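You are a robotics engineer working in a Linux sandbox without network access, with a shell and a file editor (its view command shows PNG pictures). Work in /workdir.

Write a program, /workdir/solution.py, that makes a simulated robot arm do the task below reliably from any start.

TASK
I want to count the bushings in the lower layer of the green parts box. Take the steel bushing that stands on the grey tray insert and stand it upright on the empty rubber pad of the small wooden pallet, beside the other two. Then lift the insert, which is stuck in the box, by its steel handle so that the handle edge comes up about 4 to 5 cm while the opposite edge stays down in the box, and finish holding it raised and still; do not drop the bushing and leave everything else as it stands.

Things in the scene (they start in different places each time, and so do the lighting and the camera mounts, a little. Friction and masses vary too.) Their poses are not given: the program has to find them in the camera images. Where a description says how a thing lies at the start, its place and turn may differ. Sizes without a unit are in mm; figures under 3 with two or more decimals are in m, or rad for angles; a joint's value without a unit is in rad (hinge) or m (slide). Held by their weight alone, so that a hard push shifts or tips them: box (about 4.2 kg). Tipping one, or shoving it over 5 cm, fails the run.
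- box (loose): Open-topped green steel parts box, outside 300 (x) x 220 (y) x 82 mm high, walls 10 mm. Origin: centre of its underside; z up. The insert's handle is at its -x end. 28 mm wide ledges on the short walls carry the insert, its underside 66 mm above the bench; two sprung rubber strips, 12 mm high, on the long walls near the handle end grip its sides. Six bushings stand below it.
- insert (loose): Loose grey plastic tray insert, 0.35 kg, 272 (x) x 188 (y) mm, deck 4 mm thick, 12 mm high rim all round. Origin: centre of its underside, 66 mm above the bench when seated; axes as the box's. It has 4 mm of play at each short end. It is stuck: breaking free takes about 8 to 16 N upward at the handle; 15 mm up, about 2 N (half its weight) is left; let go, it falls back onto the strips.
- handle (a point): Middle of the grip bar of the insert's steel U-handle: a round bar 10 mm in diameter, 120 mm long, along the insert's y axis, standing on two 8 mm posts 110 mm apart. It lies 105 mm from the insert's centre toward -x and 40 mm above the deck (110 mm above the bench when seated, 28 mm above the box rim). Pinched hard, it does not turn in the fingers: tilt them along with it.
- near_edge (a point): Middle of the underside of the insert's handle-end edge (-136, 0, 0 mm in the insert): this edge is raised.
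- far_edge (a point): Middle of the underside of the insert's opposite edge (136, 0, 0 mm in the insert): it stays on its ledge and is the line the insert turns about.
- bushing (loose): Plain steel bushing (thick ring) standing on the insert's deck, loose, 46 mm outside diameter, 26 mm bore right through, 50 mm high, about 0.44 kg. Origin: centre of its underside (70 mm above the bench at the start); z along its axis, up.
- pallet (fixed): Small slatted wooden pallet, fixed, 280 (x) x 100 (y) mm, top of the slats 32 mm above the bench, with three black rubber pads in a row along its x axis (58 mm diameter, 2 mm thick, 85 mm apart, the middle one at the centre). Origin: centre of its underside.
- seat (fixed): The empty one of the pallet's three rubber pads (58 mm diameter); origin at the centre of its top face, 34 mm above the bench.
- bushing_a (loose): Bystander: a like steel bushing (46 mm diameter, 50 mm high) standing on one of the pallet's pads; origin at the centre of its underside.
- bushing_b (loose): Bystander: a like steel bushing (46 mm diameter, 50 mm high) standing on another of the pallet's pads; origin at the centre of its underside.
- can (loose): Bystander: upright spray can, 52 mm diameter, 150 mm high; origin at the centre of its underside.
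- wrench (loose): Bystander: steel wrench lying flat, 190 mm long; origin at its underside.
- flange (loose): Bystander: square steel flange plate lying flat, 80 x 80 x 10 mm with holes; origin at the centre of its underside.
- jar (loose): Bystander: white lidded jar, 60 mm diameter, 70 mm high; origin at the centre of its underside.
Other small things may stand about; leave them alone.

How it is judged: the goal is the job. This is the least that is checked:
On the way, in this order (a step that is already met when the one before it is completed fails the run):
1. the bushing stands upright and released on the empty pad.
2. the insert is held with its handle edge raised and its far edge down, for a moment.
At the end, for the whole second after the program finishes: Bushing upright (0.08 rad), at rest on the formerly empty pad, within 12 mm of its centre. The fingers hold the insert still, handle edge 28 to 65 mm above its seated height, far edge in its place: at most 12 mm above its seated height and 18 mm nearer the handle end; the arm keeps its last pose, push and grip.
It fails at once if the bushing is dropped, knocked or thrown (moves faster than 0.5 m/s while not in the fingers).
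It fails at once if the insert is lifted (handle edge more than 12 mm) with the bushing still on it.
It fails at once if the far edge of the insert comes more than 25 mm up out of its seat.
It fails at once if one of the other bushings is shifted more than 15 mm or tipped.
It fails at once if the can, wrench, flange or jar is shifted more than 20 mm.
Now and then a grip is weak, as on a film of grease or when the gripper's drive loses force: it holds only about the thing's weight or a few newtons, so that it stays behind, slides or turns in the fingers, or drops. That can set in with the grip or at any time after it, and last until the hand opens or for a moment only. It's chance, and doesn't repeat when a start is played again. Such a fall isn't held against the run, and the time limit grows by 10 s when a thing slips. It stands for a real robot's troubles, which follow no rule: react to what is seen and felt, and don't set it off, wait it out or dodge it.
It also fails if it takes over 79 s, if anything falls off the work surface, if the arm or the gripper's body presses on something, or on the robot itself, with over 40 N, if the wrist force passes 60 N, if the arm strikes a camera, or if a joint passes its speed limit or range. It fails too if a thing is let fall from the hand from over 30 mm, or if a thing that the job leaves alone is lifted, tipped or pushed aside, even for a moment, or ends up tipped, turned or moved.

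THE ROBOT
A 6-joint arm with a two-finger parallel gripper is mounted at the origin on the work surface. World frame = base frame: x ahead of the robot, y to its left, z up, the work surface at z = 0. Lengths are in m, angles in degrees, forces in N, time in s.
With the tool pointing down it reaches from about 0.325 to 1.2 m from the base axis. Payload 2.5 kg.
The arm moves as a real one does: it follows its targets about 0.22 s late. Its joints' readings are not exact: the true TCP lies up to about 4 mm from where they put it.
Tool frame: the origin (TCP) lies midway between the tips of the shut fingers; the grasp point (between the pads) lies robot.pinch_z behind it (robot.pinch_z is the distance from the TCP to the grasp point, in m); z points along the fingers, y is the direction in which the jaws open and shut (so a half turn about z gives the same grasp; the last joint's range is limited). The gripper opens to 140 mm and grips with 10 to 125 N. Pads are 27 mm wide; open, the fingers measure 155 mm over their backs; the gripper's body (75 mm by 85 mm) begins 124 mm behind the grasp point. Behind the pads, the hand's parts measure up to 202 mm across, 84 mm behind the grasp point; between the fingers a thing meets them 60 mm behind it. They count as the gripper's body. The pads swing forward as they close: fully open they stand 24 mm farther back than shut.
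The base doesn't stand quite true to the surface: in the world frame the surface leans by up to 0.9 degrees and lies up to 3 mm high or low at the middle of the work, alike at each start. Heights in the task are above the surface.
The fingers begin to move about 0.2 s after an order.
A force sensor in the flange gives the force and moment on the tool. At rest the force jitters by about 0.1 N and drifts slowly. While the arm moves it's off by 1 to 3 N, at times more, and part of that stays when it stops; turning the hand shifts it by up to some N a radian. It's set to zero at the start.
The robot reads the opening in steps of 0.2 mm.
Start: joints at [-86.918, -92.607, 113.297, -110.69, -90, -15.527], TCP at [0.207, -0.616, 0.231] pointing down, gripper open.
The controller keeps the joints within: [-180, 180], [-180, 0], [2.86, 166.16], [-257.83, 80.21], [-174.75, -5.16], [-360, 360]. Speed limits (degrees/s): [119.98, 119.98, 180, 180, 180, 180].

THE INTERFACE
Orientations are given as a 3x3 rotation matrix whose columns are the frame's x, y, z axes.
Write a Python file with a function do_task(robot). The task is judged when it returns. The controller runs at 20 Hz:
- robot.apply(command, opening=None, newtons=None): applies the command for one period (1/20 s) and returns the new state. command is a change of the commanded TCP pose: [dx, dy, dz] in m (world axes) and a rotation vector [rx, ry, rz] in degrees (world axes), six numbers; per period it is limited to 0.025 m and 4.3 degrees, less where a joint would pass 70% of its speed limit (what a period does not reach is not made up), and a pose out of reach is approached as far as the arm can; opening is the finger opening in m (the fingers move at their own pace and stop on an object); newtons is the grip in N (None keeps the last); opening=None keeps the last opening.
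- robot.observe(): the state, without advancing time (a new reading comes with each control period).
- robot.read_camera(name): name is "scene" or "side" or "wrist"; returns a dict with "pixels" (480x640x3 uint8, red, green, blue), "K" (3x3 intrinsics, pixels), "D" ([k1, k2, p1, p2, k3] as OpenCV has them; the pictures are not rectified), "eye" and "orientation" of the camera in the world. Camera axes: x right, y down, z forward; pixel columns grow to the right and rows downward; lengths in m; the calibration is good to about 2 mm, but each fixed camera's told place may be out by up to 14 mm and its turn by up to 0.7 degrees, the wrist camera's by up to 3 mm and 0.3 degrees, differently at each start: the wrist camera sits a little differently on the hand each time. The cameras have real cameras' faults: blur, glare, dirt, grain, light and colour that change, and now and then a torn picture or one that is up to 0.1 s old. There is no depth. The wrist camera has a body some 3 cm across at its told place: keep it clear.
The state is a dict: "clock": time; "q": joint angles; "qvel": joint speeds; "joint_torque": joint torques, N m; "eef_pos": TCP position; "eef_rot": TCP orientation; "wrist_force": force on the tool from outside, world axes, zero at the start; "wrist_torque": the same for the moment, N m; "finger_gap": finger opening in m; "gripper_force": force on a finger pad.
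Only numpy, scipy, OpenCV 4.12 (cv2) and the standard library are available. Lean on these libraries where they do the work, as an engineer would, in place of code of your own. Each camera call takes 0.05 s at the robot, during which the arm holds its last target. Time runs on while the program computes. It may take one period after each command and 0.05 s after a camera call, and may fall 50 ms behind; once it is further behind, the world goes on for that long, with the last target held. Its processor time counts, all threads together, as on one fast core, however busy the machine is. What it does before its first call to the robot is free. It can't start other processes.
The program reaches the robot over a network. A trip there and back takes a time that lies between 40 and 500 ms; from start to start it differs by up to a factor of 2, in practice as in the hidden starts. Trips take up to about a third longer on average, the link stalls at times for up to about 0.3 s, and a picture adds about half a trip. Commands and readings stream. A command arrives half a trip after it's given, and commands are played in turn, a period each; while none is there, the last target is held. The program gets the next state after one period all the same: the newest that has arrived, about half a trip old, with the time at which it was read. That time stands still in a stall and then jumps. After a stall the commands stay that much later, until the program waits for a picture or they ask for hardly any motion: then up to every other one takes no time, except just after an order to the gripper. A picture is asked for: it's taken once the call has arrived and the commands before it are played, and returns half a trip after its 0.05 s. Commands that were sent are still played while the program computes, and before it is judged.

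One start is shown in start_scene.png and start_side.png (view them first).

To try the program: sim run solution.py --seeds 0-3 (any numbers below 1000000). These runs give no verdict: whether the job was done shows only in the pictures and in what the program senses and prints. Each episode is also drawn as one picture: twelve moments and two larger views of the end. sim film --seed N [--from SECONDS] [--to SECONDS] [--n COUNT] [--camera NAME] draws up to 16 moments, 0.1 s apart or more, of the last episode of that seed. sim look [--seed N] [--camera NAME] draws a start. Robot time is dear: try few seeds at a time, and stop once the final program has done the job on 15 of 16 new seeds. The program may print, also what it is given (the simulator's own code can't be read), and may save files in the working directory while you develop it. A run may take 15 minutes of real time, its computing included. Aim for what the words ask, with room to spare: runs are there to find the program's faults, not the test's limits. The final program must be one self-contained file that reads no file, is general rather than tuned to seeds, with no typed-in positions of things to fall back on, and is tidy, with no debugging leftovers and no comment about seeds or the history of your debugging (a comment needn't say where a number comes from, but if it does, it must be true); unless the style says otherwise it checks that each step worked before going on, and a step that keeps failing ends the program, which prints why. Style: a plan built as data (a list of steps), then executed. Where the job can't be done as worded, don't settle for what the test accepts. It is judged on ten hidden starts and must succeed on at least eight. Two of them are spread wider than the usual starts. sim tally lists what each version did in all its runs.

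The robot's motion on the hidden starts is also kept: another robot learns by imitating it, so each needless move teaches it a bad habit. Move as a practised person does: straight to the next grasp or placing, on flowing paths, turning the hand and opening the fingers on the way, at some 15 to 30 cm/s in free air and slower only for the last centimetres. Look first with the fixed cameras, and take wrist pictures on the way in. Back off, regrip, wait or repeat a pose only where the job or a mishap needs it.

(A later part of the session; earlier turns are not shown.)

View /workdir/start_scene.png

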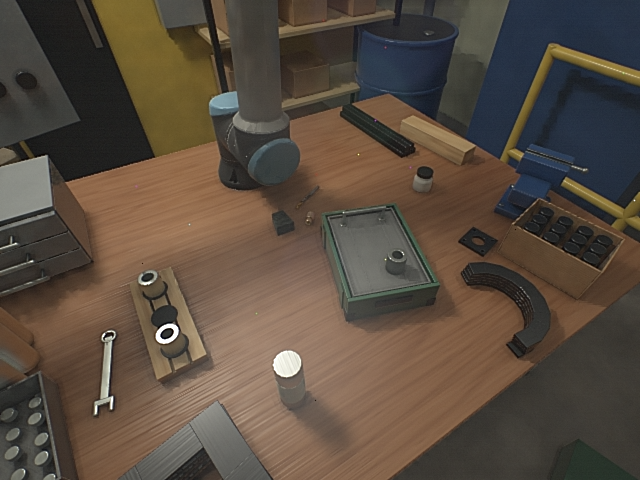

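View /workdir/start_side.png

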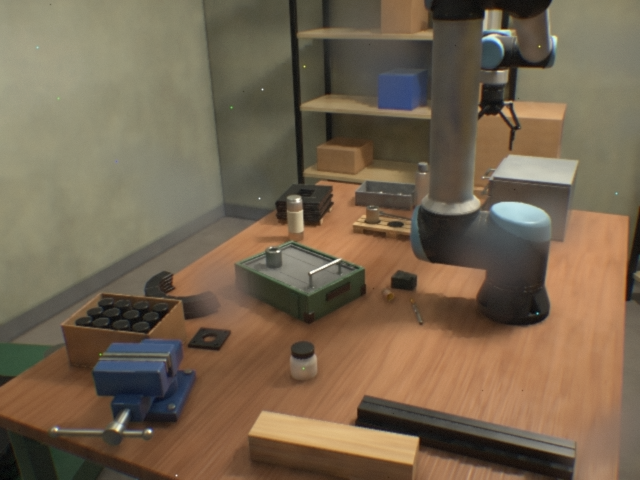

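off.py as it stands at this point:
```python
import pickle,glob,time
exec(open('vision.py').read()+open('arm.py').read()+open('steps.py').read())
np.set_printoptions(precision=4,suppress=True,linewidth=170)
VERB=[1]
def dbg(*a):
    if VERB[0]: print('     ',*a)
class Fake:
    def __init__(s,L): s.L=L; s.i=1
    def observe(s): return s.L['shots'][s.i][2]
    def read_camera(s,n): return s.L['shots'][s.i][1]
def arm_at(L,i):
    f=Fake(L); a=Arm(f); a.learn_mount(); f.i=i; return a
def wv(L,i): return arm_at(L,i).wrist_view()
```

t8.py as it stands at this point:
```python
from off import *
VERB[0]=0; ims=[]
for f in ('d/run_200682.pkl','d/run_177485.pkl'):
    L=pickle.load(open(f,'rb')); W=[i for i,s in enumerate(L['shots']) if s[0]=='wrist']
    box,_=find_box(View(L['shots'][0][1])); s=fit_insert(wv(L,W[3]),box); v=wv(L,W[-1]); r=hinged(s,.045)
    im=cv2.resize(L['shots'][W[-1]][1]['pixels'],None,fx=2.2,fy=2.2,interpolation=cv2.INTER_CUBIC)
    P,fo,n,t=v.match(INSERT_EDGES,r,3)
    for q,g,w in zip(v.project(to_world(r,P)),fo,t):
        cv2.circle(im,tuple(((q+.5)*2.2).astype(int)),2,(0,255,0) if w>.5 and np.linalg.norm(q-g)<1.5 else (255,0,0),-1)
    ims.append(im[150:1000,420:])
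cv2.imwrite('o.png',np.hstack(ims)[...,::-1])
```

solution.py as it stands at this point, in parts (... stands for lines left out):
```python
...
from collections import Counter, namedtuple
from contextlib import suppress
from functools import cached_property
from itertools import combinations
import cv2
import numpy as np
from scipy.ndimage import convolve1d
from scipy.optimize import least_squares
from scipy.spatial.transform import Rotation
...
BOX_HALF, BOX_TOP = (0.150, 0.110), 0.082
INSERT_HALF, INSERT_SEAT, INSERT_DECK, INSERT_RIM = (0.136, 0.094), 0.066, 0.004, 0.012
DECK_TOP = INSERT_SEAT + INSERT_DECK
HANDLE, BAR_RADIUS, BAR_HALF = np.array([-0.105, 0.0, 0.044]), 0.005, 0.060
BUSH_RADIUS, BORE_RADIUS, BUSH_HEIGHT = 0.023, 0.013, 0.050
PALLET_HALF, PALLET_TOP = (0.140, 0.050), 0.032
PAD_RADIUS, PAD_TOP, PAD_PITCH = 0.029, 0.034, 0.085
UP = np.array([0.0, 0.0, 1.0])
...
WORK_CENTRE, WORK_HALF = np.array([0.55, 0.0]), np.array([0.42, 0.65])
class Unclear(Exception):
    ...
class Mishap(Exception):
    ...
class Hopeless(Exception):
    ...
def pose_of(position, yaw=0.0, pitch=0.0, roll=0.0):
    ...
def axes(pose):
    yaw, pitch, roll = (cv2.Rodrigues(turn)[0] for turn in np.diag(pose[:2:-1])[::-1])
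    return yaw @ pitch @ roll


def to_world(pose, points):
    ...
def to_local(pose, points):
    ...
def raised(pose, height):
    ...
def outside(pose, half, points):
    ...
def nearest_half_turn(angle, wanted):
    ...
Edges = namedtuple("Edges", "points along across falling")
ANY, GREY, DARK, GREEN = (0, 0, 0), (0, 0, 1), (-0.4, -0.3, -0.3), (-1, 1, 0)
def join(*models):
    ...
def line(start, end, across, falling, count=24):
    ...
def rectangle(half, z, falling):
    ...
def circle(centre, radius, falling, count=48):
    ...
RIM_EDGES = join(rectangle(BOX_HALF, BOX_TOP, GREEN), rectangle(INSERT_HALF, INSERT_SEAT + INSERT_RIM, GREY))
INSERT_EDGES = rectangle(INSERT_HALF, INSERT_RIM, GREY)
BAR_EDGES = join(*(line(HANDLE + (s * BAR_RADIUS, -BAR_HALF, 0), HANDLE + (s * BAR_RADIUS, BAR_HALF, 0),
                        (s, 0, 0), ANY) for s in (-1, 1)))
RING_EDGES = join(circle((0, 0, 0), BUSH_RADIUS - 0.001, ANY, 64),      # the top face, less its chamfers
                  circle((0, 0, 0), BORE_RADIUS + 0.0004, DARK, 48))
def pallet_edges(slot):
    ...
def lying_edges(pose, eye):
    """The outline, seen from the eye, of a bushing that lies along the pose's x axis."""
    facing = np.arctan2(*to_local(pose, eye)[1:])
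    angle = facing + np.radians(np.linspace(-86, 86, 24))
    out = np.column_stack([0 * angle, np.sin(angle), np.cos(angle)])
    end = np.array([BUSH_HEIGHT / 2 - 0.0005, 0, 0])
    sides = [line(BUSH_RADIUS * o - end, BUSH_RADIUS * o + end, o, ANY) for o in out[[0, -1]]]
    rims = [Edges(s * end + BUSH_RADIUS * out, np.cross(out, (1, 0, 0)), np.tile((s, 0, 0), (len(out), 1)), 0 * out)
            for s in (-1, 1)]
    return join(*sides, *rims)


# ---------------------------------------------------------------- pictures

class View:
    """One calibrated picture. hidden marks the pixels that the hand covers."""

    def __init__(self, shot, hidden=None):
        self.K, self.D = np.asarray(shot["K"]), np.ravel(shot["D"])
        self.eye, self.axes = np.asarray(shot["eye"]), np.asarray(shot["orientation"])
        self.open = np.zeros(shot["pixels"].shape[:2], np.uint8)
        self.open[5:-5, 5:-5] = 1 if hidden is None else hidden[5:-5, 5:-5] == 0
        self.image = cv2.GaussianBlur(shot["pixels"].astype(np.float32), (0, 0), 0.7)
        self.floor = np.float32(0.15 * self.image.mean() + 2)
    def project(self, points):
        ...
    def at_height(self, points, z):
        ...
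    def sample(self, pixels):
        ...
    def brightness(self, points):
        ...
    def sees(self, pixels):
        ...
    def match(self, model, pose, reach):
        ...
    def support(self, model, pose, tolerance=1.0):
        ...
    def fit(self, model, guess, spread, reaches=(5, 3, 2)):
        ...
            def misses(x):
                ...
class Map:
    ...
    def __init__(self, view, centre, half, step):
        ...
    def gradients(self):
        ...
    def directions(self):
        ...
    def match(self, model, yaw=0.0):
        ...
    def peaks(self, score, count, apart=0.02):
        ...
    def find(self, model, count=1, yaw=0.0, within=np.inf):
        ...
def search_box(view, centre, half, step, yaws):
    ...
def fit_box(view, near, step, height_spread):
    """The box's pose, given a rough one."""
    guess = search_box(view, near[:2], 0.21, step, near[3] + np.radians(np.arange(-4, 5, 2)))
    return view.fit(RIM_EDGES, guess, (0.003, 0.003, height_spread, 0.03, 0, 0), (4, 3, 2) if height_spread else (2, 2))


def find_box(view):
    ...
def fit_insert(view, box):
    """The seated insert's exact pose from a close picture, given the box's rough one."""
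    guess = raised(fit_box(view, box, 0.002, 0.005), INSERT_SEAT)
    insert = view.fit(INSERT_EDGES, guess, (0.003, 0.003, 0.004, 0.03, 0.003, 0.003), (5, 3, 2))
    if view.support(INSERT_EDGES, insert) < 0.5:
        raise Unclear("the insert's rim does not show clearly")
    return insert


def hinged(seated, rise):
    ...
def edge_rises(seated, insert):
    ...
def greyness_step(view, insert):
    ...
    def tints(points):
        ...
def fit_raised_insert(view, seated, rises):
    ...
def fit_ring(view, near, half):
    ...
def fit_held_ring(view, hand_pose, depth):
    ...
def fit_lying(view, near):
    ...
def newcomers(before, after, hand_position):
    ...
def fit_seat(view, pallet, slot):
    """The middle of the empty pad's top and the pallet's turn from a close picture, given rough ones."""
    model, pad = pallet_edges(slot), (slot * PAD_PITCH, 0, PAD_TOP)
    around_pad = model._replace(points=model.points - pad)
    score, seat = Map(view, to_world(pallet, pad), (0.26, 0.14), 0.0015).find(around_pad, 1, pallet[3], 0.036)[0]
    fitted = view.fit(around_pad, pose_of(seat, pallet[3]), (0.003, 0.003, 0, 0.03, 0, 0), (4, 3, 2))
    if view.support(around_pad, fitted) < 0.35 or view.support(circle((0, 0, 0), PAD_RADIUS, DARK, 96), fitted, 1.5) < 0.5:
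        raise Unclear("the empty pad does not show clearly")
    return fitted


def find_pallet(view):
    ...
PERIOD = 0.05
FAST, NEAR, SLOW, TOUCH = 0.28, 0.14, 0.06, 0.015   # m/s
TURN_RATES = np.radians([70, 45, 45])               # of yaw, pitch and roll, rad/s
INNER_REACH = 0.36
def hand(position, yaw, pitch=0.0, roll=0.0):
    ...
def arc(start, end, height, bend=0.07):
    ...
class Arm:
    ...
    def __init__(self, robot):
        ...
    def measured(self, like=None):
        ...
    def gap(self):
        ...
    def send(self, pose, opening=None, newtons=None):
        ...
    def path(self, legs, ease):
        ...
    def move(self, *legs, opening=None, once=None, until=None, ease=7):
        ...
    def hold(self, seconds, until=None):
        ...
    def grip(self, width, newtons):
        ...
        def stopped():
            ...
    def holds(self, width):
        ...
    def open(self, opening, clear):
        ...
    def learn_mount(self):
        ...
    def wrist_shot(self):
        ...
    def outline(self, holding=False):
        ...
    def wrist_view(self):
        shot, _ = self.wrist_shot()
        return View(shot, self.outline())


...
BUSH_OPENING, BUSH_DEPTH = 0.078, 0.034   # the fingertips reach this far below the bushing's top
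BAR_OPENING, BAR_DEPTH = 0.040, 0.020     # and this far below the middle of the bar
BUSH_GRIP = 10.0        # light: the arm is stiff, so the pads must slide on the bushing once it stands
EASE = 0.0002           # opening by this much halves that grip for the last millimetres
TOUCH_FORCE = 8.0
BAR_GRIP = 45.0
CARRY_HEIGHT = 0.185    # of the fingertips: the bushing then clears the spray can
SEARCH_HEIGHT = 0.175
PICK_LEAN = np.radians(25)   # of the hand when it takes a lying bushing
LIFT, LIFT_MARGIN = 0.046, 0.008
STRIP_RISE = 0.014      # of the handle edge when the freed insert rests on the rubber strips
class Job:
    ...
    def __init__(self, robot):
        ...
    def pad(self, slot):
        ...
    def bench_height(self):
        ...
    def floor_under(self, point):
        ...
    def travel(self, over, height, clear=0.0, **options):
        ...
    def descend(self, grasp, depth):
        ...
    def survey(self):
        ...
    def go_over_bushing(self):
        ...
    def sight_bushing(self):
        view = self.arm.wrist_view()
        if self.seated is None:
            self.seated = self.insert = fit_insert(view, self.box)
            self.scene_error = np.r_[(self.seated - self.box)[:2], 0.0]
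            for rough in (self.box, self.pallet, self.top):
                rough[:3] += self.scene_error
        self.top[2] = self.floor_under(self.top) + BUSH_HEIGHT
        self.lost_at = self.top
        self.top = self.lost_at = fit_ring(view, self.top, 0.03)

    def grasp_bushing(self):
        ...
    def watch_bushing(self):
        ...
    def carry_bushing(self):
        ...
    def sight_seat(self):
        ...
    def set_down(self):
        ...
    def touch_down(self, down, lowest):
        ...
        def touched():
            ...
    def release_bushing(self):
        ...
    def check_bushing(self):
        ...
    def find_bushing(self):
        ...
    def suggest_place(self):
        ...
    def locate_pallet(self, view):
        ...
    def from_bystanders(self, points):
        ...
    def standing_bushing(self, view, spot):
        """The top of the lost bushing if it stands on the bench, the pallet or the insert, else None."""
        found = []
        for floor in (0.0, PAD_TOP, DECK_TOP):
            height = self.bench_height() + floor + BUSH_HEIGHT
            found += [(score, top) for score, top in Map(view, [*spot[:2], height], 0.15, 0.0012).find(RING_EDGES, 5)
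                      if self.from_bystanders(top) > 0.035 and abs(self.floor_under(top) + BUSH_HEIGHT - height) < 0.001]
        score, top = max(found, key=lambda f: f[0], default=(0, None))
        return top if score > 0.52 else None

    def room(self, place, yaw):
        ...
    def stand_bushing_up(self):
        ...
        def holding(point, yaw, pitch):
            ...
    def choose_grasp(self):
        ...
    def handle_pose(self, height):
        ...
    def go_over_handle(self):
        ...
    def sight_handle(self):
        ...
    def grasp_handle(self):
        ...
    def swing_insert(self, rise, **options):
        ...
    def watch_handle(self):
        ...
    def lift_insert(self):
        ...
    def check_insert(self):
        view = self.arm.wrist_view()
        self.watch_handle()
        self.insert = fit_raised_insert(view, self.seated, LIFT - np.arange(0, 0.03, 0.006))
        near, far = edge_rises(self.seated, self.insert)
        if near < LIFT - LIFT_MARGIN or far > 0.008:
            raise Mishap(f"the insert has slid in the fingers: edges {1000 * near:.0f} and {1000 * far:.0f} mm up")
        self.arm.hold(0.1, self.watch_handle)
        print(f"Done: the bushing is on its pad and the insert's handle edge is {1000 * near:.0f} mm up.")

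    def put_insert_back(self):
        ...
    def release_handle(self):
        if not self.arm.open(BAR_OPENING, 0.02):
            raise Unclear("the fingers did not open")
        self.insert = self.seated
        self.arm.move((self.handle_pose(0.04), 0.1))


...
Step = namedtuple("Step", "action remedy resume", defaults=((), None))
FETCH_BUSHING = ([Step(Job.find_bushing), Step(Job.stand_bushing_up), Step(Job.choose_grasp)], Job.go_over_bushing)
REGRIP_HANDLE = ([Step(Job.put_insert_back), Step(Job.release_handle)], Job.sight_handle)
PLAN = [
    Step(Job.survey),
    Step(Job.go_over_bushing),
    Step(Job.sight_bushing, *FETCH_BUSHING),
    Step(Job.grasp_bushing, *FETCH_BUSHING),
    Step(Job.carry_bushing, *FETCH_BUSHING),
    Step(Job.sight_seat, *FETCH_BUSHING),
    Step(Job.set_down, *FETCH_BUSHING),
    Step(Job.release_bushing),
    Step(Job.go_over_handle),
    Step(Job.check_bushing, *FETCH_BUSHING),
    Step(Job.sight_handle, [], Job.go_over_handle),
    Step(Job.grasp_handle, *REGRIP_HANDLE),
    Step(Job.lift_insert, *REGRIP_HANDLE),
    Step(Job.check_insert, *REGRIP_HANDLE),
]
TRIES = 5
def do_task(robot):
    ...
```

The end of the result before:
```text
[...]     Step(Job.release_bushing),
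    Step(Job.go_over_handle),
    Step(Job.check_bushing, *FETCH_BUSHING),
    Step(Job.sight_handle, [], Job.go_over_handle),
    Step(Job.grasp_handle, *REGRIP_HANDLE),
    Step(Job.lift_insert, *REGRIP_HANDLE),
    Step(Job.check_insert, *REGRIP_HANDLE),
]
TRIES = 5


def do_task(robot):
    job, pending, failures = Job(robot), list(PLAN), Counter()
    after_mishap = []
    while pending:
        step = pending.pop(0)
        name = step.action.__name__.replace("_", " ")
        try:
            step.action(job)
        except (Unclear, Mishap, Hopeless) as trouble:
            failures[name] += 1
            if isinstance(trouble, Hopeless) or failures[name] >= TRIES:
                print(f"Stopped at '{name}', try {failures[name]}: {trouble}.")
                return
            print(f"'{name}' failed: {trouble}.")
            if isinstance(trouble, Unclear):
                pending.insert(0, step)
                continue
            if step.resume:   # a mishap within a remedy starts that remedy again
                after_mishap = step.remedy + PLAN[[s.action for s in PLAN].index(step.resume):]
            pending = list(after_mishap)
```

```bash
cd /workdir; cat > t8.py <<'E'
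from off import *
VERB[0]=0; ims=[]
f='d/run_203188.pkl'
L=pickle.load(open(f,'rb')); W=[i for i,s in enumerate(L['shots']) if s[0]=='wrist']
box,_=find_box(View(L['shots'][0][1])); s=fit_insert(wv(L,W[3]),box); v=wv(L,W[-2]); print(s, fit_box(v,box,.002,.005), arm_at(L,W[-2]).wrist_shot()[1][:3]-L['states'][L['shots'][W[-2]][3]-1][1])
for h in (0,.014):
    r=v.fit(INSERT_EDGES, hinged(s, h), (0.003, 0.003, 0.004, 0.01, 0.02, 0.003), (5, 3, 2)); print(r,v.support(INSERT_EDGES,r),greyness_step(v,r))
    im=cv2.resize(L['shots'][W[-2]][1]['pixels'],None,fx=2.2,fy=2.2,interpolation=cv2.INTER_CUBIC)
    P,fo,n,t=v.match(INSERT_EDGES,r,3)
    for q,g,w in zip(v.project(to_world(r,P)),fo,t):
        cv2.circle(im,tuple(((q+.5)*2.2).astype(int)),2,(0,255,0) if w>.5 and np.linalg.norm(q-g)<1 else (255,0,0),-1)
    ims.append(im[150:900,420:])
cv2.imwrite('o.png',np.hstack(ims)[...,::-1])
E
python3 t8.py
```

View /workdir/o.png

```text
[ 0.548   0.0665  0.067  -0.332  -0.0011  0.0032] [ 0.5491  0.066   0.0037 -0.3311  0.      0.    ] [ 0.0016 -0.0005 -0.005 ]
[ 0.5489  0.0666  0.0689 -0.3356 -0.0077  0.0015] 0.7340425531914894 0.7711008191108704
[ 0.5507  0.0656  0.0736 -0.3328  0.051   0.0011] 0.7578947368421053 0.76634281873703
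```

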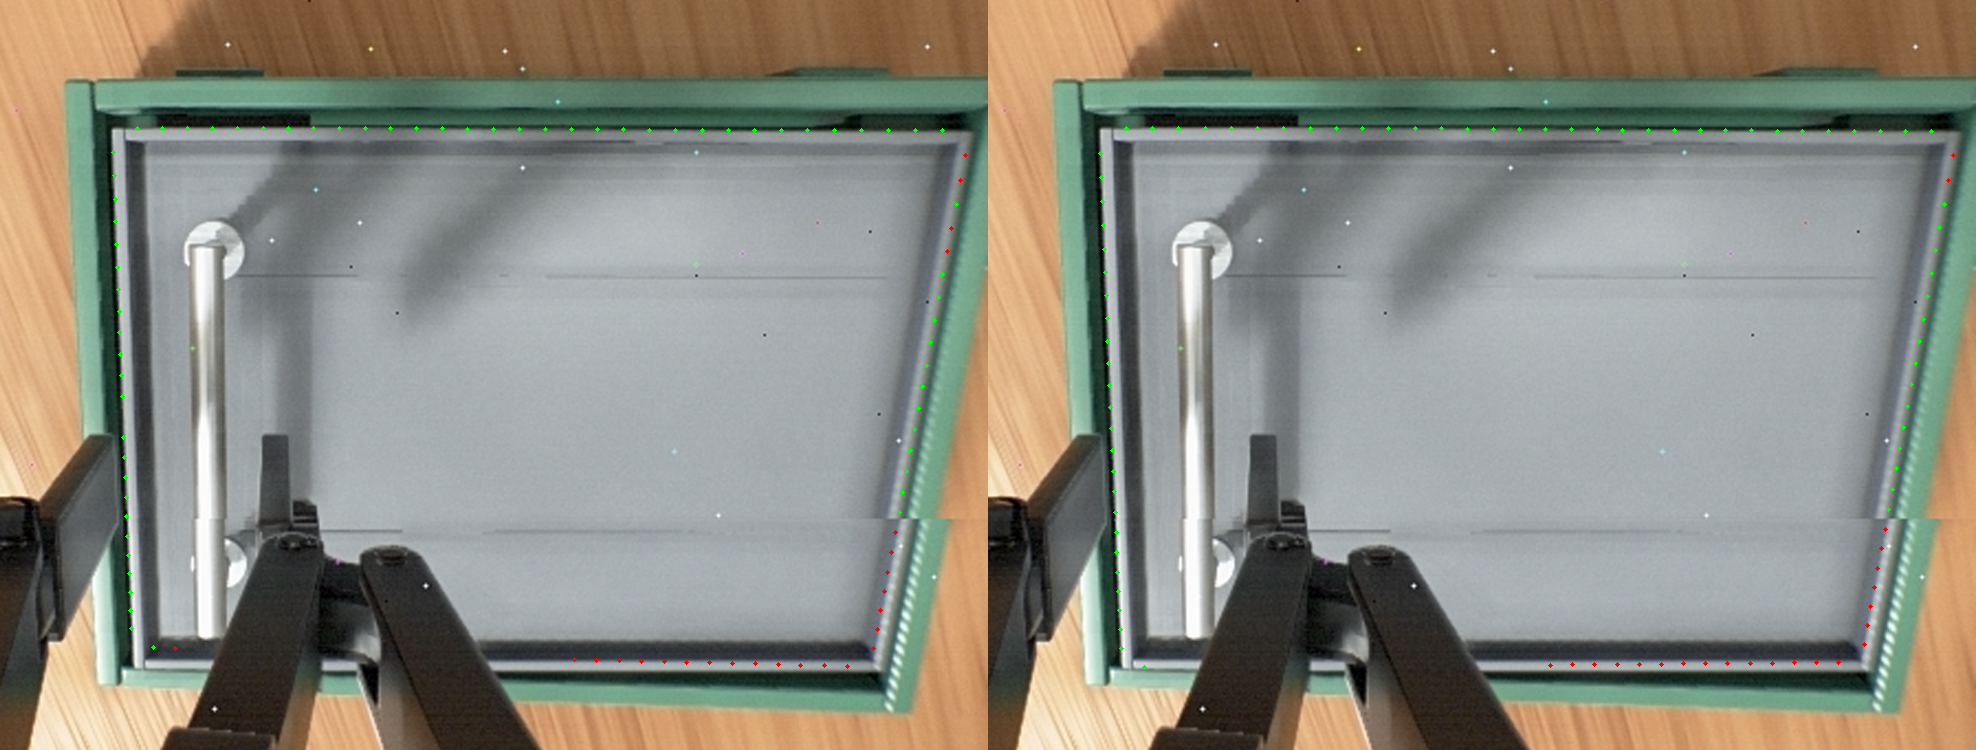

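```bash
cd /workdir; python3 - <<'E'
s=open('vision.py').read()
s=s.replace('''    """One calibrated picture. hidden marks the pixels that the hand covers."""

    def __init__(self, shot, hidden=None):
''','''    """One calibrated picture. hidden marks the pixels that the hand covers; a moving camera's may be torn."""

    def __init__(self, shot, hidden=None, moving=False):
        self.moving = moving
''')
s=s.replace("    if view.support(INSERT_EDGES, insert) < 0.5:","    if view.support(INSERT_EDGES, insert) < (0.82 if view.moving else 0.5):")
s=s.replace('''    yaw, pitch, roll = (cv2.Rodrigues(turn)[0] for turn in np.diag(pose[:2:-1])[::-1])
''','''    roll, pitch, yaw = (cv2.Rodrigues(turn)[0] for turn in np.diag(pose[3:][::-1]))
''')
s=s.replace('''    if view.support(around_pad, fitted) < 0.35 or view.support(circle((0, 0, 0), PAD_RADIUS, DARK, 96), fitted, 1.5) < 0.5:''','''    rubber = circle((0, 0, 0), PAD_RADIUS, DARK, 96)
    if view.support(around_pad, fitted) < 0.35 or view.support(rubber, fitted, 1.5) < 0.4:''')
s=s.replace('''    return view.fit(RIM_EDGES, guess, (0.003, 0.003, height_spread, 0.03, 0, 0), (4, 3, 2) if height_spread else (2, 2))''','''    reaches = (4, 3, 2) if height_spread else (2, 2)
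    return view.fit(RIM_EDGES, guess, (0.003, 0.003, height_spread, 0.03, 0, 0), reaches)''')
open('vision.py','w').write(s)
s=open('arm.py').read()
s=s.replace('''        shot, _ = self.wrist_shot()
        return View(shot, self.outline())''','''        shot, pose = self.wrist_shot()
        return View(shot, self.outline(), moving=np.linalg.norm((pose - self.pose)[:3]) > 0.002)''')
open('arm.py','w').write(s)
s=open('steps.py').read()
s=s.replace("        self.arm.move((self.handle_pose(0.04), 0.1))\n","        self.arm.move((self.handle_pose(0.045), NEAR))\n        self.arm.hold(0.3)\n")
s=s.replace("self.seated, LIFT - np.arange(0, 0.03, 0.006))","self.seated, LIFT + np.array([0, -6, 6, -12, 12, -18, -24]) / 1000)")
s=s.replace('''        self.arm.hold(0.1, self.watch_handle)
''','''        if near > LIFT + LIFT_MARGIN:
            self.lift_insert()
            raise Unclear("the handle edge was too high and has been lowered")
        self.arm.hold(0.1, self.watch_handle)
''')
s=s.replace('''        self.lost_at = self.top
        self.top = self.lost_at = fit_ring''','''        self.lost_at = self.top   # stays so if the ring is not found
        self.top = self.lost_at = fit_ring''')
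s=s.replace('''            found += [(score, top) for score, top in Map(view, [*spot[:2], height], 0.15, 0.0012).find(RING_EDGES, 5)
                      if self.from_bystanders(top) > 0.035 and abs(self.floor_under(top) + BUSH_HEIGHT - height) < 0.001]
''','''            for score, top in Map(view, [*spot[:2], height], 0.15, 0.0012).find(RING_EDGES, 5):
                if self.from_bystanders(top) > 0.035 and np.isclose(self.floor_under(top) + BUSH_HEIGHT, height):
                    found.append((score, top))
''')
open('steps.py','w').write(s)
E
cat vision.py arm.py steps.py | grep -v '^ *dbg(' > solution.py; awk 'length>120{print FILENAME": "FNR}' solution.py; python3 -m pyflakes solution.py 2>&1 | head; sed -n 250,720p solution.py
```

```text

    def match(self, model, yaw=0.0):
        """At each place, from -1 to 1: how well the map's edges line up with a flat model put there."""
        cells = np.round(to_world(pose_of((0, 0, 0), yaw), model.points)[:, :2] / self.step).astype(int)
        angle = 2 * (np.arctan2(model.across[:, 1], model.across[:, 0]) + yaw)
        n, score = abs(cells).max(0) + 2, 0
        for field, votes in zip(self.directions, (np.cos(angle), np.sin(angle))):
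            kernel = np.zeros(2 * n + 1, np.float32)
            np.add.at(kernel, tuple((cells + n).T), votes / len(votes))
            score = score + cv2.filter2D(field, -1, cv2.GaussianBlur(kernel, (3, 3), 0.5),
                                         borderType=cv2.BORDER_CONSTANT)
        return score

    def peaks(self, score, count, apart=0.02):
        """The cells of the best local maxima."""
        size = 2 * int(apart / self.step) + 1
        i, j = np.nonzero(score == cv2.dilate(score, np.ones((size, size), np.uint8)))
        return [(i[k], j[k]) for k in np.argsort(-score[i, j])[:count]]

    def find(self, model, count=1, yaw=0.0, within=np.inf):
        """The best places for a flat model within a distance of the map's middle, as (score, world point)."""
        score = self.match(model, yaw)
        score[np.linalg.norm(self.points - self.points.mean((0, 1)), axis=2) > within] = -1
        return [(float(score[cell]), self.points[cell]) for cell in self.peaks(score, count)]


# ---------------------------------------------------------------- finding things

def search_box(view, centre, half, step, yaws):
    """The box pose that best explains the picture: straight edges, a green rim, and no wood inside it."""
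    plan = Map(view, [*centre, BOX_TOP - 0.002], half, step)
    green = plan.image[..., 1] - plan.image[..., 0]
    low, middle, high = np.percentile(green[plan.seen], (10, 50, 90))
    green = np.where(plan.seen, np.clip((green - middle) / (high - low), -1, 1.5), 0).astype(np.float32)
    n = int(0.2 / step)
    i, j = np.mgrid[-n:n + 1, -n:n + 1] * step
    cells, found = np.dstack([i, j, 0 * i]), []
    for yaw in yaws:
        out = outside(pose_of((0, 0, 0), yaw), BOX_HALF, cells)
        bands = [(0.5, abs(out + 0.005) < 0.006), (-0.3, abs(out + 0.025) < 0.008), (0.2, out < 0),
                 (-0.4, abs(out - 0.02) < 0.015)]
        kernel = sum(weight * band / band.sum() for weight, band in bands)
        score = plan.match(RIM_EDGES, yaw) + cv2.filter2D(green, -1, kernel, borderType=cv2.BORDER_CONSTANT)
        cell = np.unravel_index(score.argmax(), score.shape)
        found.append((score[cell], pose_of([*plan.points[cell][:2], 0.0], yaw)))
    score, box = max(found, key=lambda f: f[0])
    return box


def fit_box(view, near, step, height_spread):
    """The box's pose, given a rough one."""
    guess = search_box(view, near[:2], 0.21, step, near[3] + np.radians(np.arange(-4, 5, 2)))
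    reaches = (4, 3, 2) if height_spread else (2, 2)
    return view.fit(RIM_EDGES, guess, (0.003, 0.003, height_spread, 0.03, 0, 0), reaches)


def find_box(view):
    """The box anywhere on the bench, up to a half turn, and the top of the bushing that stands in it."""
    near = search_box(view, WORK_CENTRE, WORK_HALF, 0.006, np.radians(np.arange(-90, 90, 5)))
    box = fit_box(view, near, 0.003, 0)
    rings = Map(view, box[:3] + (DECK_TOP + BUSH_HEIGHT) * UP, 0.17, 0.002).find(RING_EDGES, 20)
    score, top = next((ring for ring in rings if outside(box, INSERT_HALF, ring[1]) < -0.02), (0, None))
    if score < 0.25 or view.support(RIM_EDGES, box, 1.5) < 0.3:
        raise Unclear("no green box with a bushing on its insert in the picture")
    return box, top


def fit_insert(view, box):
    """The seated insert's exact pose from a close picture, given the box's rough one."""
    guess = raised(fit_box(view, box, 0.002, 0.005), INSERT_SEAT)
    insert = view.fit(INSERT_EDGES, guess, (0.003, 0.003, 0.004, 0.03, 0.003, 0.003), (5, 3, 2))
    if view.support(INSERT_EDGES, insert) < (0.82 if view.moving else 0.5):
        raise Unclear("the insert's rim does not show clearly")
    return insert


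def hinged(seated, rise):
    """The insert's pose when it is turned about its far edge until the handle edge has risen so far."""
    far_edge = (INSERT_HALF[0], 0, 0)
    pose = pose_of(to_world(seated, far_edge), seated[3], seated[4] + np.arcsin(rise / (2 * INSERT_HALF[0])))
    return pose_of(to_world(pose, np.negative(far_edge)), *pose[3:])


def edge_rises(seated, insert):
    """How far the handle edge and the far edge stand above their seated places."""
    edges = [(-INSERT_HALF[0], 0, 0), (INSERT_HALF[0], 0, 0)]
    return (to_world(insert, edges) - to_world(seated, edges))[:, 2]


def greyness_step(view, insert):
    """From 0 to 1: how much of the insert's outline has the deck's grey inside it and colour outside it."""
    def tints(points):
        colours = np.log(view.sample(view.project(to_world(insert, points))[None])[0] + view.floor)
        return colours - colours.mean(1, keepdims=True)

    seen = view.sees(view.project(to_world(insert, INSERT_EDGES.points)))
    points, across = INSERT_EDGES.points[seen], INSERT_EDGES.across[seen]
    deck = np.median(tints(0.7 * points), 0)
    inner, outer = (np.linalg.norm(tints(points + d * across) - deck, axis=1) for d in (-0.003, 0.003))
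    return float(np.clip((outer - 1.3 * inner) / 0.05, 0, 1).mean())


def fit_raised_insert(view, seated, rises):
    """The insert's pose when its handle edge may be up by any of the rises, the likeliest first."""
    fits = []
    for rise in rises:
        insert = view.fit(INSERT_EDGES, hinged(seated, rise), (0.003, 0.003, 0.004, 0.01, 0.02, 0.003), (5, 3, 2))
        fits.append((view.support(INSERT_EDGES, insert) + 2 * greyness_step(view, insert), insert))
        if fits[-1][0] > 2.75:
            break
    insert = max(fits, key=lambda fit: fit[0])[1]
    if view.support(INSERT_EDGES, insert) < 0.45:
        raise Unclear("the insert's rim does not show clearly")
    return insert


def fit_ring(view, near, half):
    """The middle of the top of an upright bushing near the given point, at that point's height."""
    score, top = Map(view, near, half + BUSH_RADIUS, 0.001).find(RING_EDGES)[0]
    if score < 0.45:
        raise Mishap("no upright bushing where one should be")
    return view.fit(RING_EDGES, pose_of(top), (0.003, 0.003, 0, 0, 0, 0), (3, 2))[:3]


def fit_held_ring(view, hand_pose, depth):
    """The held bushing's top in the hand's frame: about depth behind the fingertips unless it has slid."""
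    found = []
    for slide in np.arange(0, depth, 0.007):
        plan = Map(view, to_world(hand_pose, (0, 0, slide - depth)), 0.032, 0.001)
        score = plan.match(RING_EDGES)
        score[(abs(to_local(hand_pose, plan.points)[..., :2]) > (0.003, 0.006)).any(-1)] = -1
        found.append((score.max() - 8 * slide, plan.points[np.unravel_index(score.argmax(), score.shape)]))
    score, top = max(found, key=lambda f: f[0])
    if score < 0.22:
        return np.array([0, 0, -depth])
    top = to_local(hand_pose, view.fit(RING_EDGES, pose_of(top), (0.002, 0.002, 0, 0, 0, 0), (3, 2))[:3])
    return top


def fit_lying(view, near):
    """The pose of a bushing that lies on its side near the given point, or None."""
    plan, rough = Map(view, near, 0.09, 0.001), []
    for yaw in np.radians(np.arange(0, 180, 10)):
        pose = pose_of(near, yaw)
        model = lying_edges(pose, view.eye)
        flat = model._replace(points=to_local(pose, view.at_height(to_world(pose, model.points), near[2])))
        score, centre = plan.find(flat, 1, yaw, 0.05)[0]
        rough.append((score, pose_of(centre, yaw)))
    along, angle = np.meshgrid(np.linspace(-0.018, 0.018, 8), np.radians(np.linspace(-60, 60, 16)))
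    skin = np.dstack([along, BUSH_RADIUS * np.sin(angle), BUSH_RADIUS * np.cos(angle)])
    fits = []
    for _, guess in sorted(rough, key=lambda r: -r[0])[:4]:
        model = lying_edges(guess, view.eye)
        pose = view.fit(model, guess, (0.003, 0.003, 0, 0.1, 0, 0), (4, 3, 2))
        colours = np.log(view.sample(view.project(to_world(pose, skin))) + view.floor)
        bands = colours.mean(1, keepdims=True)   # round steel is shaded in bands along its axis
        banded = bands.std(0).mean() > max(0.08, 4 * (colours - bands).std())
        if banded and bands.mean(2).max() > np.median(plan.image) - 0.2:
            fits.append((view.support(model, pose, 1.5) + 3 * bands.std(0).mean(), pose))
    merit, pose = max(fits, key=lambda fit: fit[0], default=(0, None))
    return pose if merit > 0.85 else None


def newcomers(before, after, hand_position):
    """Places just above the bench where a small thing has appeared between two pictures, the likeliest first."""
    old, new = (Map(view, [*WORK_CENTRE, BUSH_RADIUS], WORK_HALF, 0.003) for view in (before, after))
    gain = np.sqrt(sum(new.gradients[:2])) - np.sqrt(sum(old.gradients[:2]))
    for z in hand_position[2] + np.arange(-0.01, 0.5, 0.04):
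        gain[np.linalg.norm((after.at_height(new.points, z) - hand_position)[..., :2], axis=2) < 0.075] = 0
    score = cv2.GaussianBlur(gain * new.seen, (0, 0), 5)
    score *= np.exp(-np.linalg.norm((new.points - hand_position)[..., :2], axis=2) / 0.3)
    return [new.points[cell] for cell in new.peaks(score, 8, apart=0.04)]


def fit_seat(view, pallet, slot):
    """The middle of the empty pad's top and the pallet's turn from a close picture, given rough ones."""
    model, pad = pallet_edges(slot), (slot * PAD_PITCH, 0, PAD_TOP)
    around_pad = model._replace(points=model.points - pad)
    score, seat = Map(view, to_world(pallet, pad), (0.26, 0.14), 0.0015).find(around_pad, 1, pallet[3], 0.036)[0]
    fitted = view.fit(around_pad, pose_of(seat, pallet[3]), (0.003, 0.003, 0, 0.03, 0, 0), (4, 3, 2))
    rubber = circle((0, 0, 0), PAD_RADIUS, DARK, 96)
    if view.support(around_pad, fitted) < 0.35 or view.support(rubber, fitted, 1.5) < 0.4:
        raise Unclear("the empty pad does not show clearly")
    return fitted


def find_pallet(view):
    """The pallet's pose and its empty slot, from two bushings in a row with a dark pad."""
    plan = Map(view, [*WORK_CENTRE, PAD_TOP + BUSH_HEIGHT], WORK_HALF, 0.0025)
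    found = []
    for (score_a, a), (score_b, b) in combinations(plan.find(RING_EDGES, 10), 2):
        apart = np.linalg.norm(b - a)
        yaw = nearest_half_turn(np.arctan2(*(b - a)[1::-1]), 0.0)
        for slot in (-1, 0, 1):
            if abs(apart - PAD_PITCH * (1 if slot else 2)) < 0.014:
                guess = pose_of([*(a + b)[:2] / 2, 0.0], yaw)
                guess[:3] = to_world(guess, (slot * PAD_PITCH / 2, 0, 0))
                found.append((score_a + score_b, guess, slot))
    fitted = []
    for score, guess, slot in sorted(found, key=lambda f: -f[0])[:4]:
        pose = view.fit(pallet_edges(slot), guess, (0.005, 0.005, 0, 0.04, 0, 0), (3, 2))
        pad, slats = (view.brightness(to_world(pose, circle((slot * PAD_PITCH, 0, PAD_TOP), radius, ANY).points))
                      for radius in (0.6 * PAD_RADIUS, 1.4 * PAD_RADIUS))
        darkness = np.clip((slats - pad) / 0.25, 0, 1)
        fitted.append((score + 2 * view.support(pallet_edges(slot), pose) + darkness, pose, slot))
    score, pose, slot = max(fitted, key=lambda f: f[0], default=(0, None, None))
    if score < 2.5:
        raise Unclear("no pallet with two bushings and an empty pad in the picture")
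    return pose, slot


# ---------------------------------------------------------------- the arm

PERIOD = 0.05
FAST, NEAR, SLOW, TOUCH = 0.28, 0.14, 0.06, 0.015   # m/s
TURN_RATES = np.radians([70, 45, 45])               # of yaw, pitch and roll, rad/s
INNER_REACH = 0.36


def hand(position, yaw, pitch=0.0, roll=0.0):
    """A pose of the hand, with pitch and roll counted from pointing straight down."""
    return pose_of(position, yaw, pitch, np.pi + roll)


def arc(start, end, height, bend=0.07):
    """Poses that go up from start, across at the height and down to end, with rounded corners."""
    across = np.linalg.norm((end - start)[:2])
    share = min(bend / max(across, 1e-6), 0.5)
    t, poses = np.linspace(0, 1, 9)[:, None], []
    for foot, other in ((start, end), (end, start)):
        corner = foot.copy()
        corner[2] = max(height, foot[2])
        level = corner + share * (other - foot)
        level[2] = max(height, foot[2])
        rise = corner.copy()
        rise[2] = max(foot[2], corner[2] - bend)
        poses.append(np.vstack([foot, (1 - t) ** 2 * rise + 2 * t * (1 - t) * corner + t ** 2 * level]))
    return [*poses[0], *poses[1][::-1]]


class Arm:
    """Streams smooth paths to the robot and keeps the commanded pose and the newest state."""

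    def __init__(self, robot):
        self.robot, self.state = robot, robot.observe()
        self.pose = self.measured(hand((0, 0, 0), 0.0))
        self.mount = None

    def measured(self, like=None):
        """The pose the joints report, with its angles near those of the commanded one."""
        like = self.pose if like is None else like
        angles = Rotation.from_matrix(self.state["eef_rot"]).as_euler("ZYX")
        return np.r_[self.state["eef_pos"], angles + 2 * np.pi * np.round((like[3:] - angles) / (2 * np.pi))]

    @property
    def gap(self):
        return self.state["finger_gap"]

    def send(self, pose, opening=None, newtons=None):
        turn = Rotation.from_matrix(axes(pose) @ axes(self.pose).T).as_rotvec(degrees=True)
        self.state = self.robot.apply(np.r_[pose[:3] - self.pose[:3], turn], opening, newtons)
        self.pose = pose

    def path(self, legs, ease):
        """One pose per period through legs of (pose or list of poses, speed), eased over some periods."""
        poses, times = [self.pose], [0.0]
        for targets, speed in legs:
            for target in np.atleast_2d(targets):
                step = target - poses[-1]
                times.append(times[-1] + max(np.linalg.norm(step[:3]) / speed,
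                                             np.linalg.norm(step[3:] / TURN_RATES), 1e-6))
                poses.append(target)
        clock = np.arange(-(ease // 2), np.ceil(times[-1] / PERIOD) + ease // 2 + 1) * PERIOD
        path = np.column_stack([np.interp(clock, times, values) for values in np.transpose(poses)])
        radius = np.linalg.norm(path[:, :2], axis=1)
        path[:, :2] *= np.maximum(min(INNER_REACH, radius[0], radius[-1]) / radius, 1)[:, None]
        window = np.hanning(ease + 2)[1:-1]
        return convolve1d(path, window / window.sum(), axis=0, mode="nearest")[1:]

    def move(self, *legs, opening=None, once=None, until=None, ease=7):
        """Follow the legs, setting the opening at once or once(pose) holds. True if until() cut it short."""
        for pose in self.path(legs, ease):
            if opening is not None and (once is None or once(pose)):
                self.send(pose, opening)
                opening = None
            else:
                self.send(pose)
            if until and until():
                return True
        return False

    def hold(self, seconds, until=None):
        """Stay still for a time. True if until() cut it short."""
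        for _ in range(round(seconds / PERIOD)):
            self.send(self.pose)
            if until and until():
                return True
        return False

    def grip(self, width, newtons):
        """Close the fingers. True if they stop on something about this wide."""
        self.send(self.pose, max(width - 0.012, 0.0), newtons)
        gaps = {}   # by the time of the reading, since a stalled link repeats one

        def stopped():
            gaps[self.state["clock"]] = self.gap
            last = list(gaps.values())[-3:]
            return len(last) == 3 and np.ptp(last) < 0.0005 and self.state["gripper_force"] > 1

        self.hold(2.0, lambda: stopped() or not self.holds(width))
        return self.holds(width) and self.gap < width + 0.006

    def holds(self, width):
        """False once the fingers have closed past a thing of this width, allowing for the pads' give."""
        return self.gap > width - 0.007

    def open(self, opening, clear):
        """Open the fingers. True once they are wider than clear."""
        self.send(self.pose, opening)
        return self.hold(2.0, lambda: self.gap > clear)

    def learn_mount(self):
        """Note where the wrist camera sits on the hand; the arm must be at rest."""
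        shot = self.robot.read_camera("wrist")
        self.mount = to_local(self.pose, shot["eye"]), axes(self.pose).T @ shot["orientation"]

    def wrist_shot(self):
        """A wrist picture and the hand's pose at the moment it was taken."""
        shot = self.robot.read_camera("wrist")
        self.state = self.robot.observe()
        eye, turn = self.mount[0], shot["orientation"] @ self.mount[1].T
        return shot, pose_of(shot["eye"] - turn @ eye, *Rotation.from_matrix(turn).as_euler("ZYX"))

    def outline(self, holding=False):
        """The pixels of a wrist picture that the hand, and a bushing in it, cover."""
        mask = np.zeros((480, 640), np.uint8)
        left, right = 274 - 880 * self.gap, 270 + 880 * self.gap
        fingers = (np.add([(8, 256), (8, 318), (-28, 372), (-28, 480), (-350, 480), (-135, 312), (-85, 288),
                           (-14, 256)], (left, 0)),
                   np.add([(-8, 256), (24, 256), (48, 302), (102, 310), (205, 480), (-115, 480), (-8, 335)],
                          (right, 0)))
        for finger in fingers:
            cv2.fillPoly(mask, [finger.astype(np.int32)], 1)
        mask[432:, 100:400] = 1
        if holding:
            cv2.circle(mask, (267, 303), 54, 1, -1)
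            cv2.circle(mask, (272, 277), 42, 1, -1)
        return mask

    def wrist_view(self):
        shot, pose = self.wrist_shot()
        return View(shot, self.outline(), moving=np.linalg.norm((pose - self.pose)[:3]) > 0.002)


# ---------------------------------------------------------------- the steps

BUSH_OPENING, BUSH_DEPTH = 0.078, 0.034   # the fingertips reach this far below the bushing's top
BAR_OPENING, BAR_DEPTH = 0.040, 0.020     # and this far below the middle of the bar
BUSH_GRIP = 10.0        # light: the arm is stiff, so the pads must slide on the bushing once it stands
EASE = 0.0002           # opening by this much halves that grip for the last millimetres
TOUCH_FORCE = 8.0
BAR_GRIP = 45.0
CARRY_HEIGHT = 0.185    # of the fingertips: the bushing then clears the spray can
SEARCH_HEIGHT = 0.175
PICK_LEAN = np.radians(25)   # of the hand when it takes a lying bushing
LIFT, LIFT_MARGIN = 0.046, 0.008
STRIP_RISE = 0.014      # of the handle edge when the freed insert rests on the rubber strips


class Job:
    """What is known about the scene, and the actions that the plan is made of."""

    def __init__(self, robot):
        self.robot, self.arm = robot, Arm(robot)
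        self.box = self.pallet = self.slot = None   # rough, as the scene camera sees them
        self.seated = self.insert = self.seat = None   # exact, as the wrist camera sees them
        self.top = self.grasp_yaw = None   # the bushing's top where it stands, and the turn to take it at
        self.in_hand = None   # that top in the hand's frame while it is carried
        self.lost_at = None   # where to start looking for it after a mishap
        self.suggested = []   # the places that the scene camera has suggested in that search
        self.lying = None     # its pose if it was found on its side
        self.first_view = self.seat_in_scene = None   # the scene camera's first picture, and the pad in it
        self.scene_error = None   # what to add to a place that the scene camera gives
        self.sideways = 0.0   # the wrist camera's error in the jaws' direction
        self.pulled = False   # whether the insert may have left its seat

    def pad(self, slot):
        return to_world(self.pallet, (slot * PAD_PITCH, 0, PAD_TOP))

    def bench_height(self):
        return 0.0 if self.seated is None else self.seated[2] - INSERT_SEAT

    def floor_under(self, point):
        """The height of what a thing stands on at this place."""
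        if outside(self.box, BOX_HALF, point) < 0:
            return self.bench_height() + DECK_TOP
        return self.bench_height() + (PAD_TOP if outside(self.pallet, PALLET_HALF, point) < 0 else 0.0)

    def travel(self, over, height, clear=0.0, **options):
        """Straight up by clear, then in an arc to a pose from which the wrist camera looks."""
        start = raised(self.arm.pose, clear)
        return self.arm.move((start, NEAR), (arc(start, raised(over, 0.012), height), FAST), (over, SLOW),
                             ease=9, **options)

    def descend(self, grasp, depth):
        """Line up while coming down to just above a thing, then go straight down around it."""
        self.arm.move((raised(grasp, depth + 0.012), NEAR), (raised(grasp, 0.010), NEAR), (grasp, SLOW))

    # Looking first

    def survey(self):
        view = self.first_view = View(self.robot.read_camera("scene"))
        self.box, self.top = find_box(view)
        self.box[3] = self.grasp_yaw = nearest_half_turn(self.box[3], np.arctan2(self.box[1], self.box[0]))
        self.pallet, self.slot = find_pallet(view)
        self.seat_in_scene = self.pad(self.slot)
        self.arm.learn_mount()

    # The bushing

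    def go_over_bushing(self):
        over = hand(self.top + 0.055 * UP, self.grasp_yaw)
        if (abs(over - self.arm.pose) > (0.015, 0.015, 0.015, 0.2, 0.01, 0.01)).any():
            self.travel(over, max(self.arm.pose[2], over[2] + 0.012), opening=BUSH_OPENING)

    def sight_bushing(self):
        view = self.arm.wrist_view()
        if self.seated is None:
            self.seated = self.insert = fit_insert(view, self.box)
            self.scene_error = np.r_[(self.seated - self.box)[:2], 0.0]
            for rough in (self.box, self.pallet, self.top):
                rough[:3] += self.scene_error
        self.top[2] = self.floor_under(self.top) + BUSH_HEIGHT
        self.lost_at = self.top   # stays so if the ring is not found
        self.top = self.lost_at = fit_ring(view, self.top, 0.03)

    def grasp_bushing(self):
        self.descend(hand(self.top - BUSH_DEPTH * UP, self.grasp_yaw), BUSH_DEPTH)
        if not self.arm.grip(2 * BUSH_RADIUS, BUSH_GRIP):
            self.arm.open(BUSH_OPENING, 2 * BUSH_RADIUS + 0.004)
            raise Mishap("the fingers did not close on the bushing")

    def watch_bushing(self):
        """Raises a Mishap, with the fingers told to open, as soon as the bushing has left them."""
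        if not self.arm.holds(2 * BUSH_RADIUS):
            place = self.arm.measured()[:3]
            if np.linalg.norm((place - self.lost_at)[:2]) > 0.03:
                self.lost_at = place
            for _ in range(2):   # do not come down on it
                self.arm.send(raised(self.arm.pose, np.clip(place[2] - self.arm.pose[2], 0, 0.018)), BUSH_OPENING)
            raise Mishap("the bushing slipped out of the fingers")

    def carry_bushing(self):
        over = hand(self.pad(self.slot) + 0.085 * UP, self.pallet[3])
        over[:3] = to_world(over, (-0.012, 0, 0))
        self.travel(over, CARRY_HEIGHT, clear=0.015, until=self.watch_bushing)

    def sight_seat(self):
        shot, pose = self.arm.wrist_shot()
        self.watch_bushing()
        self.seat = fit_seat(View(shot, self.arm.outline(holding=True)),
                             raised(self.pallet, self.bench_height()), self.slot)
        self.in_hand = fit_held_ring(View(shot), pose, BUSH_DEPTH)
        self.sideways = self.in_hand[1]

    def set_down(self):
        down = hand((0, 0, 0), self.seat[3])
        down[:3] = self.seat[:3] + BUSH_HEIGHT * UP - to_world(down, self.in_hand)
        self.touch_down(down, lowest=self.seat[2] + BUSH_HEIGHT - BUSH_DEPTH - 0.010)
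        self.lost_at = self.seat[:3]
```

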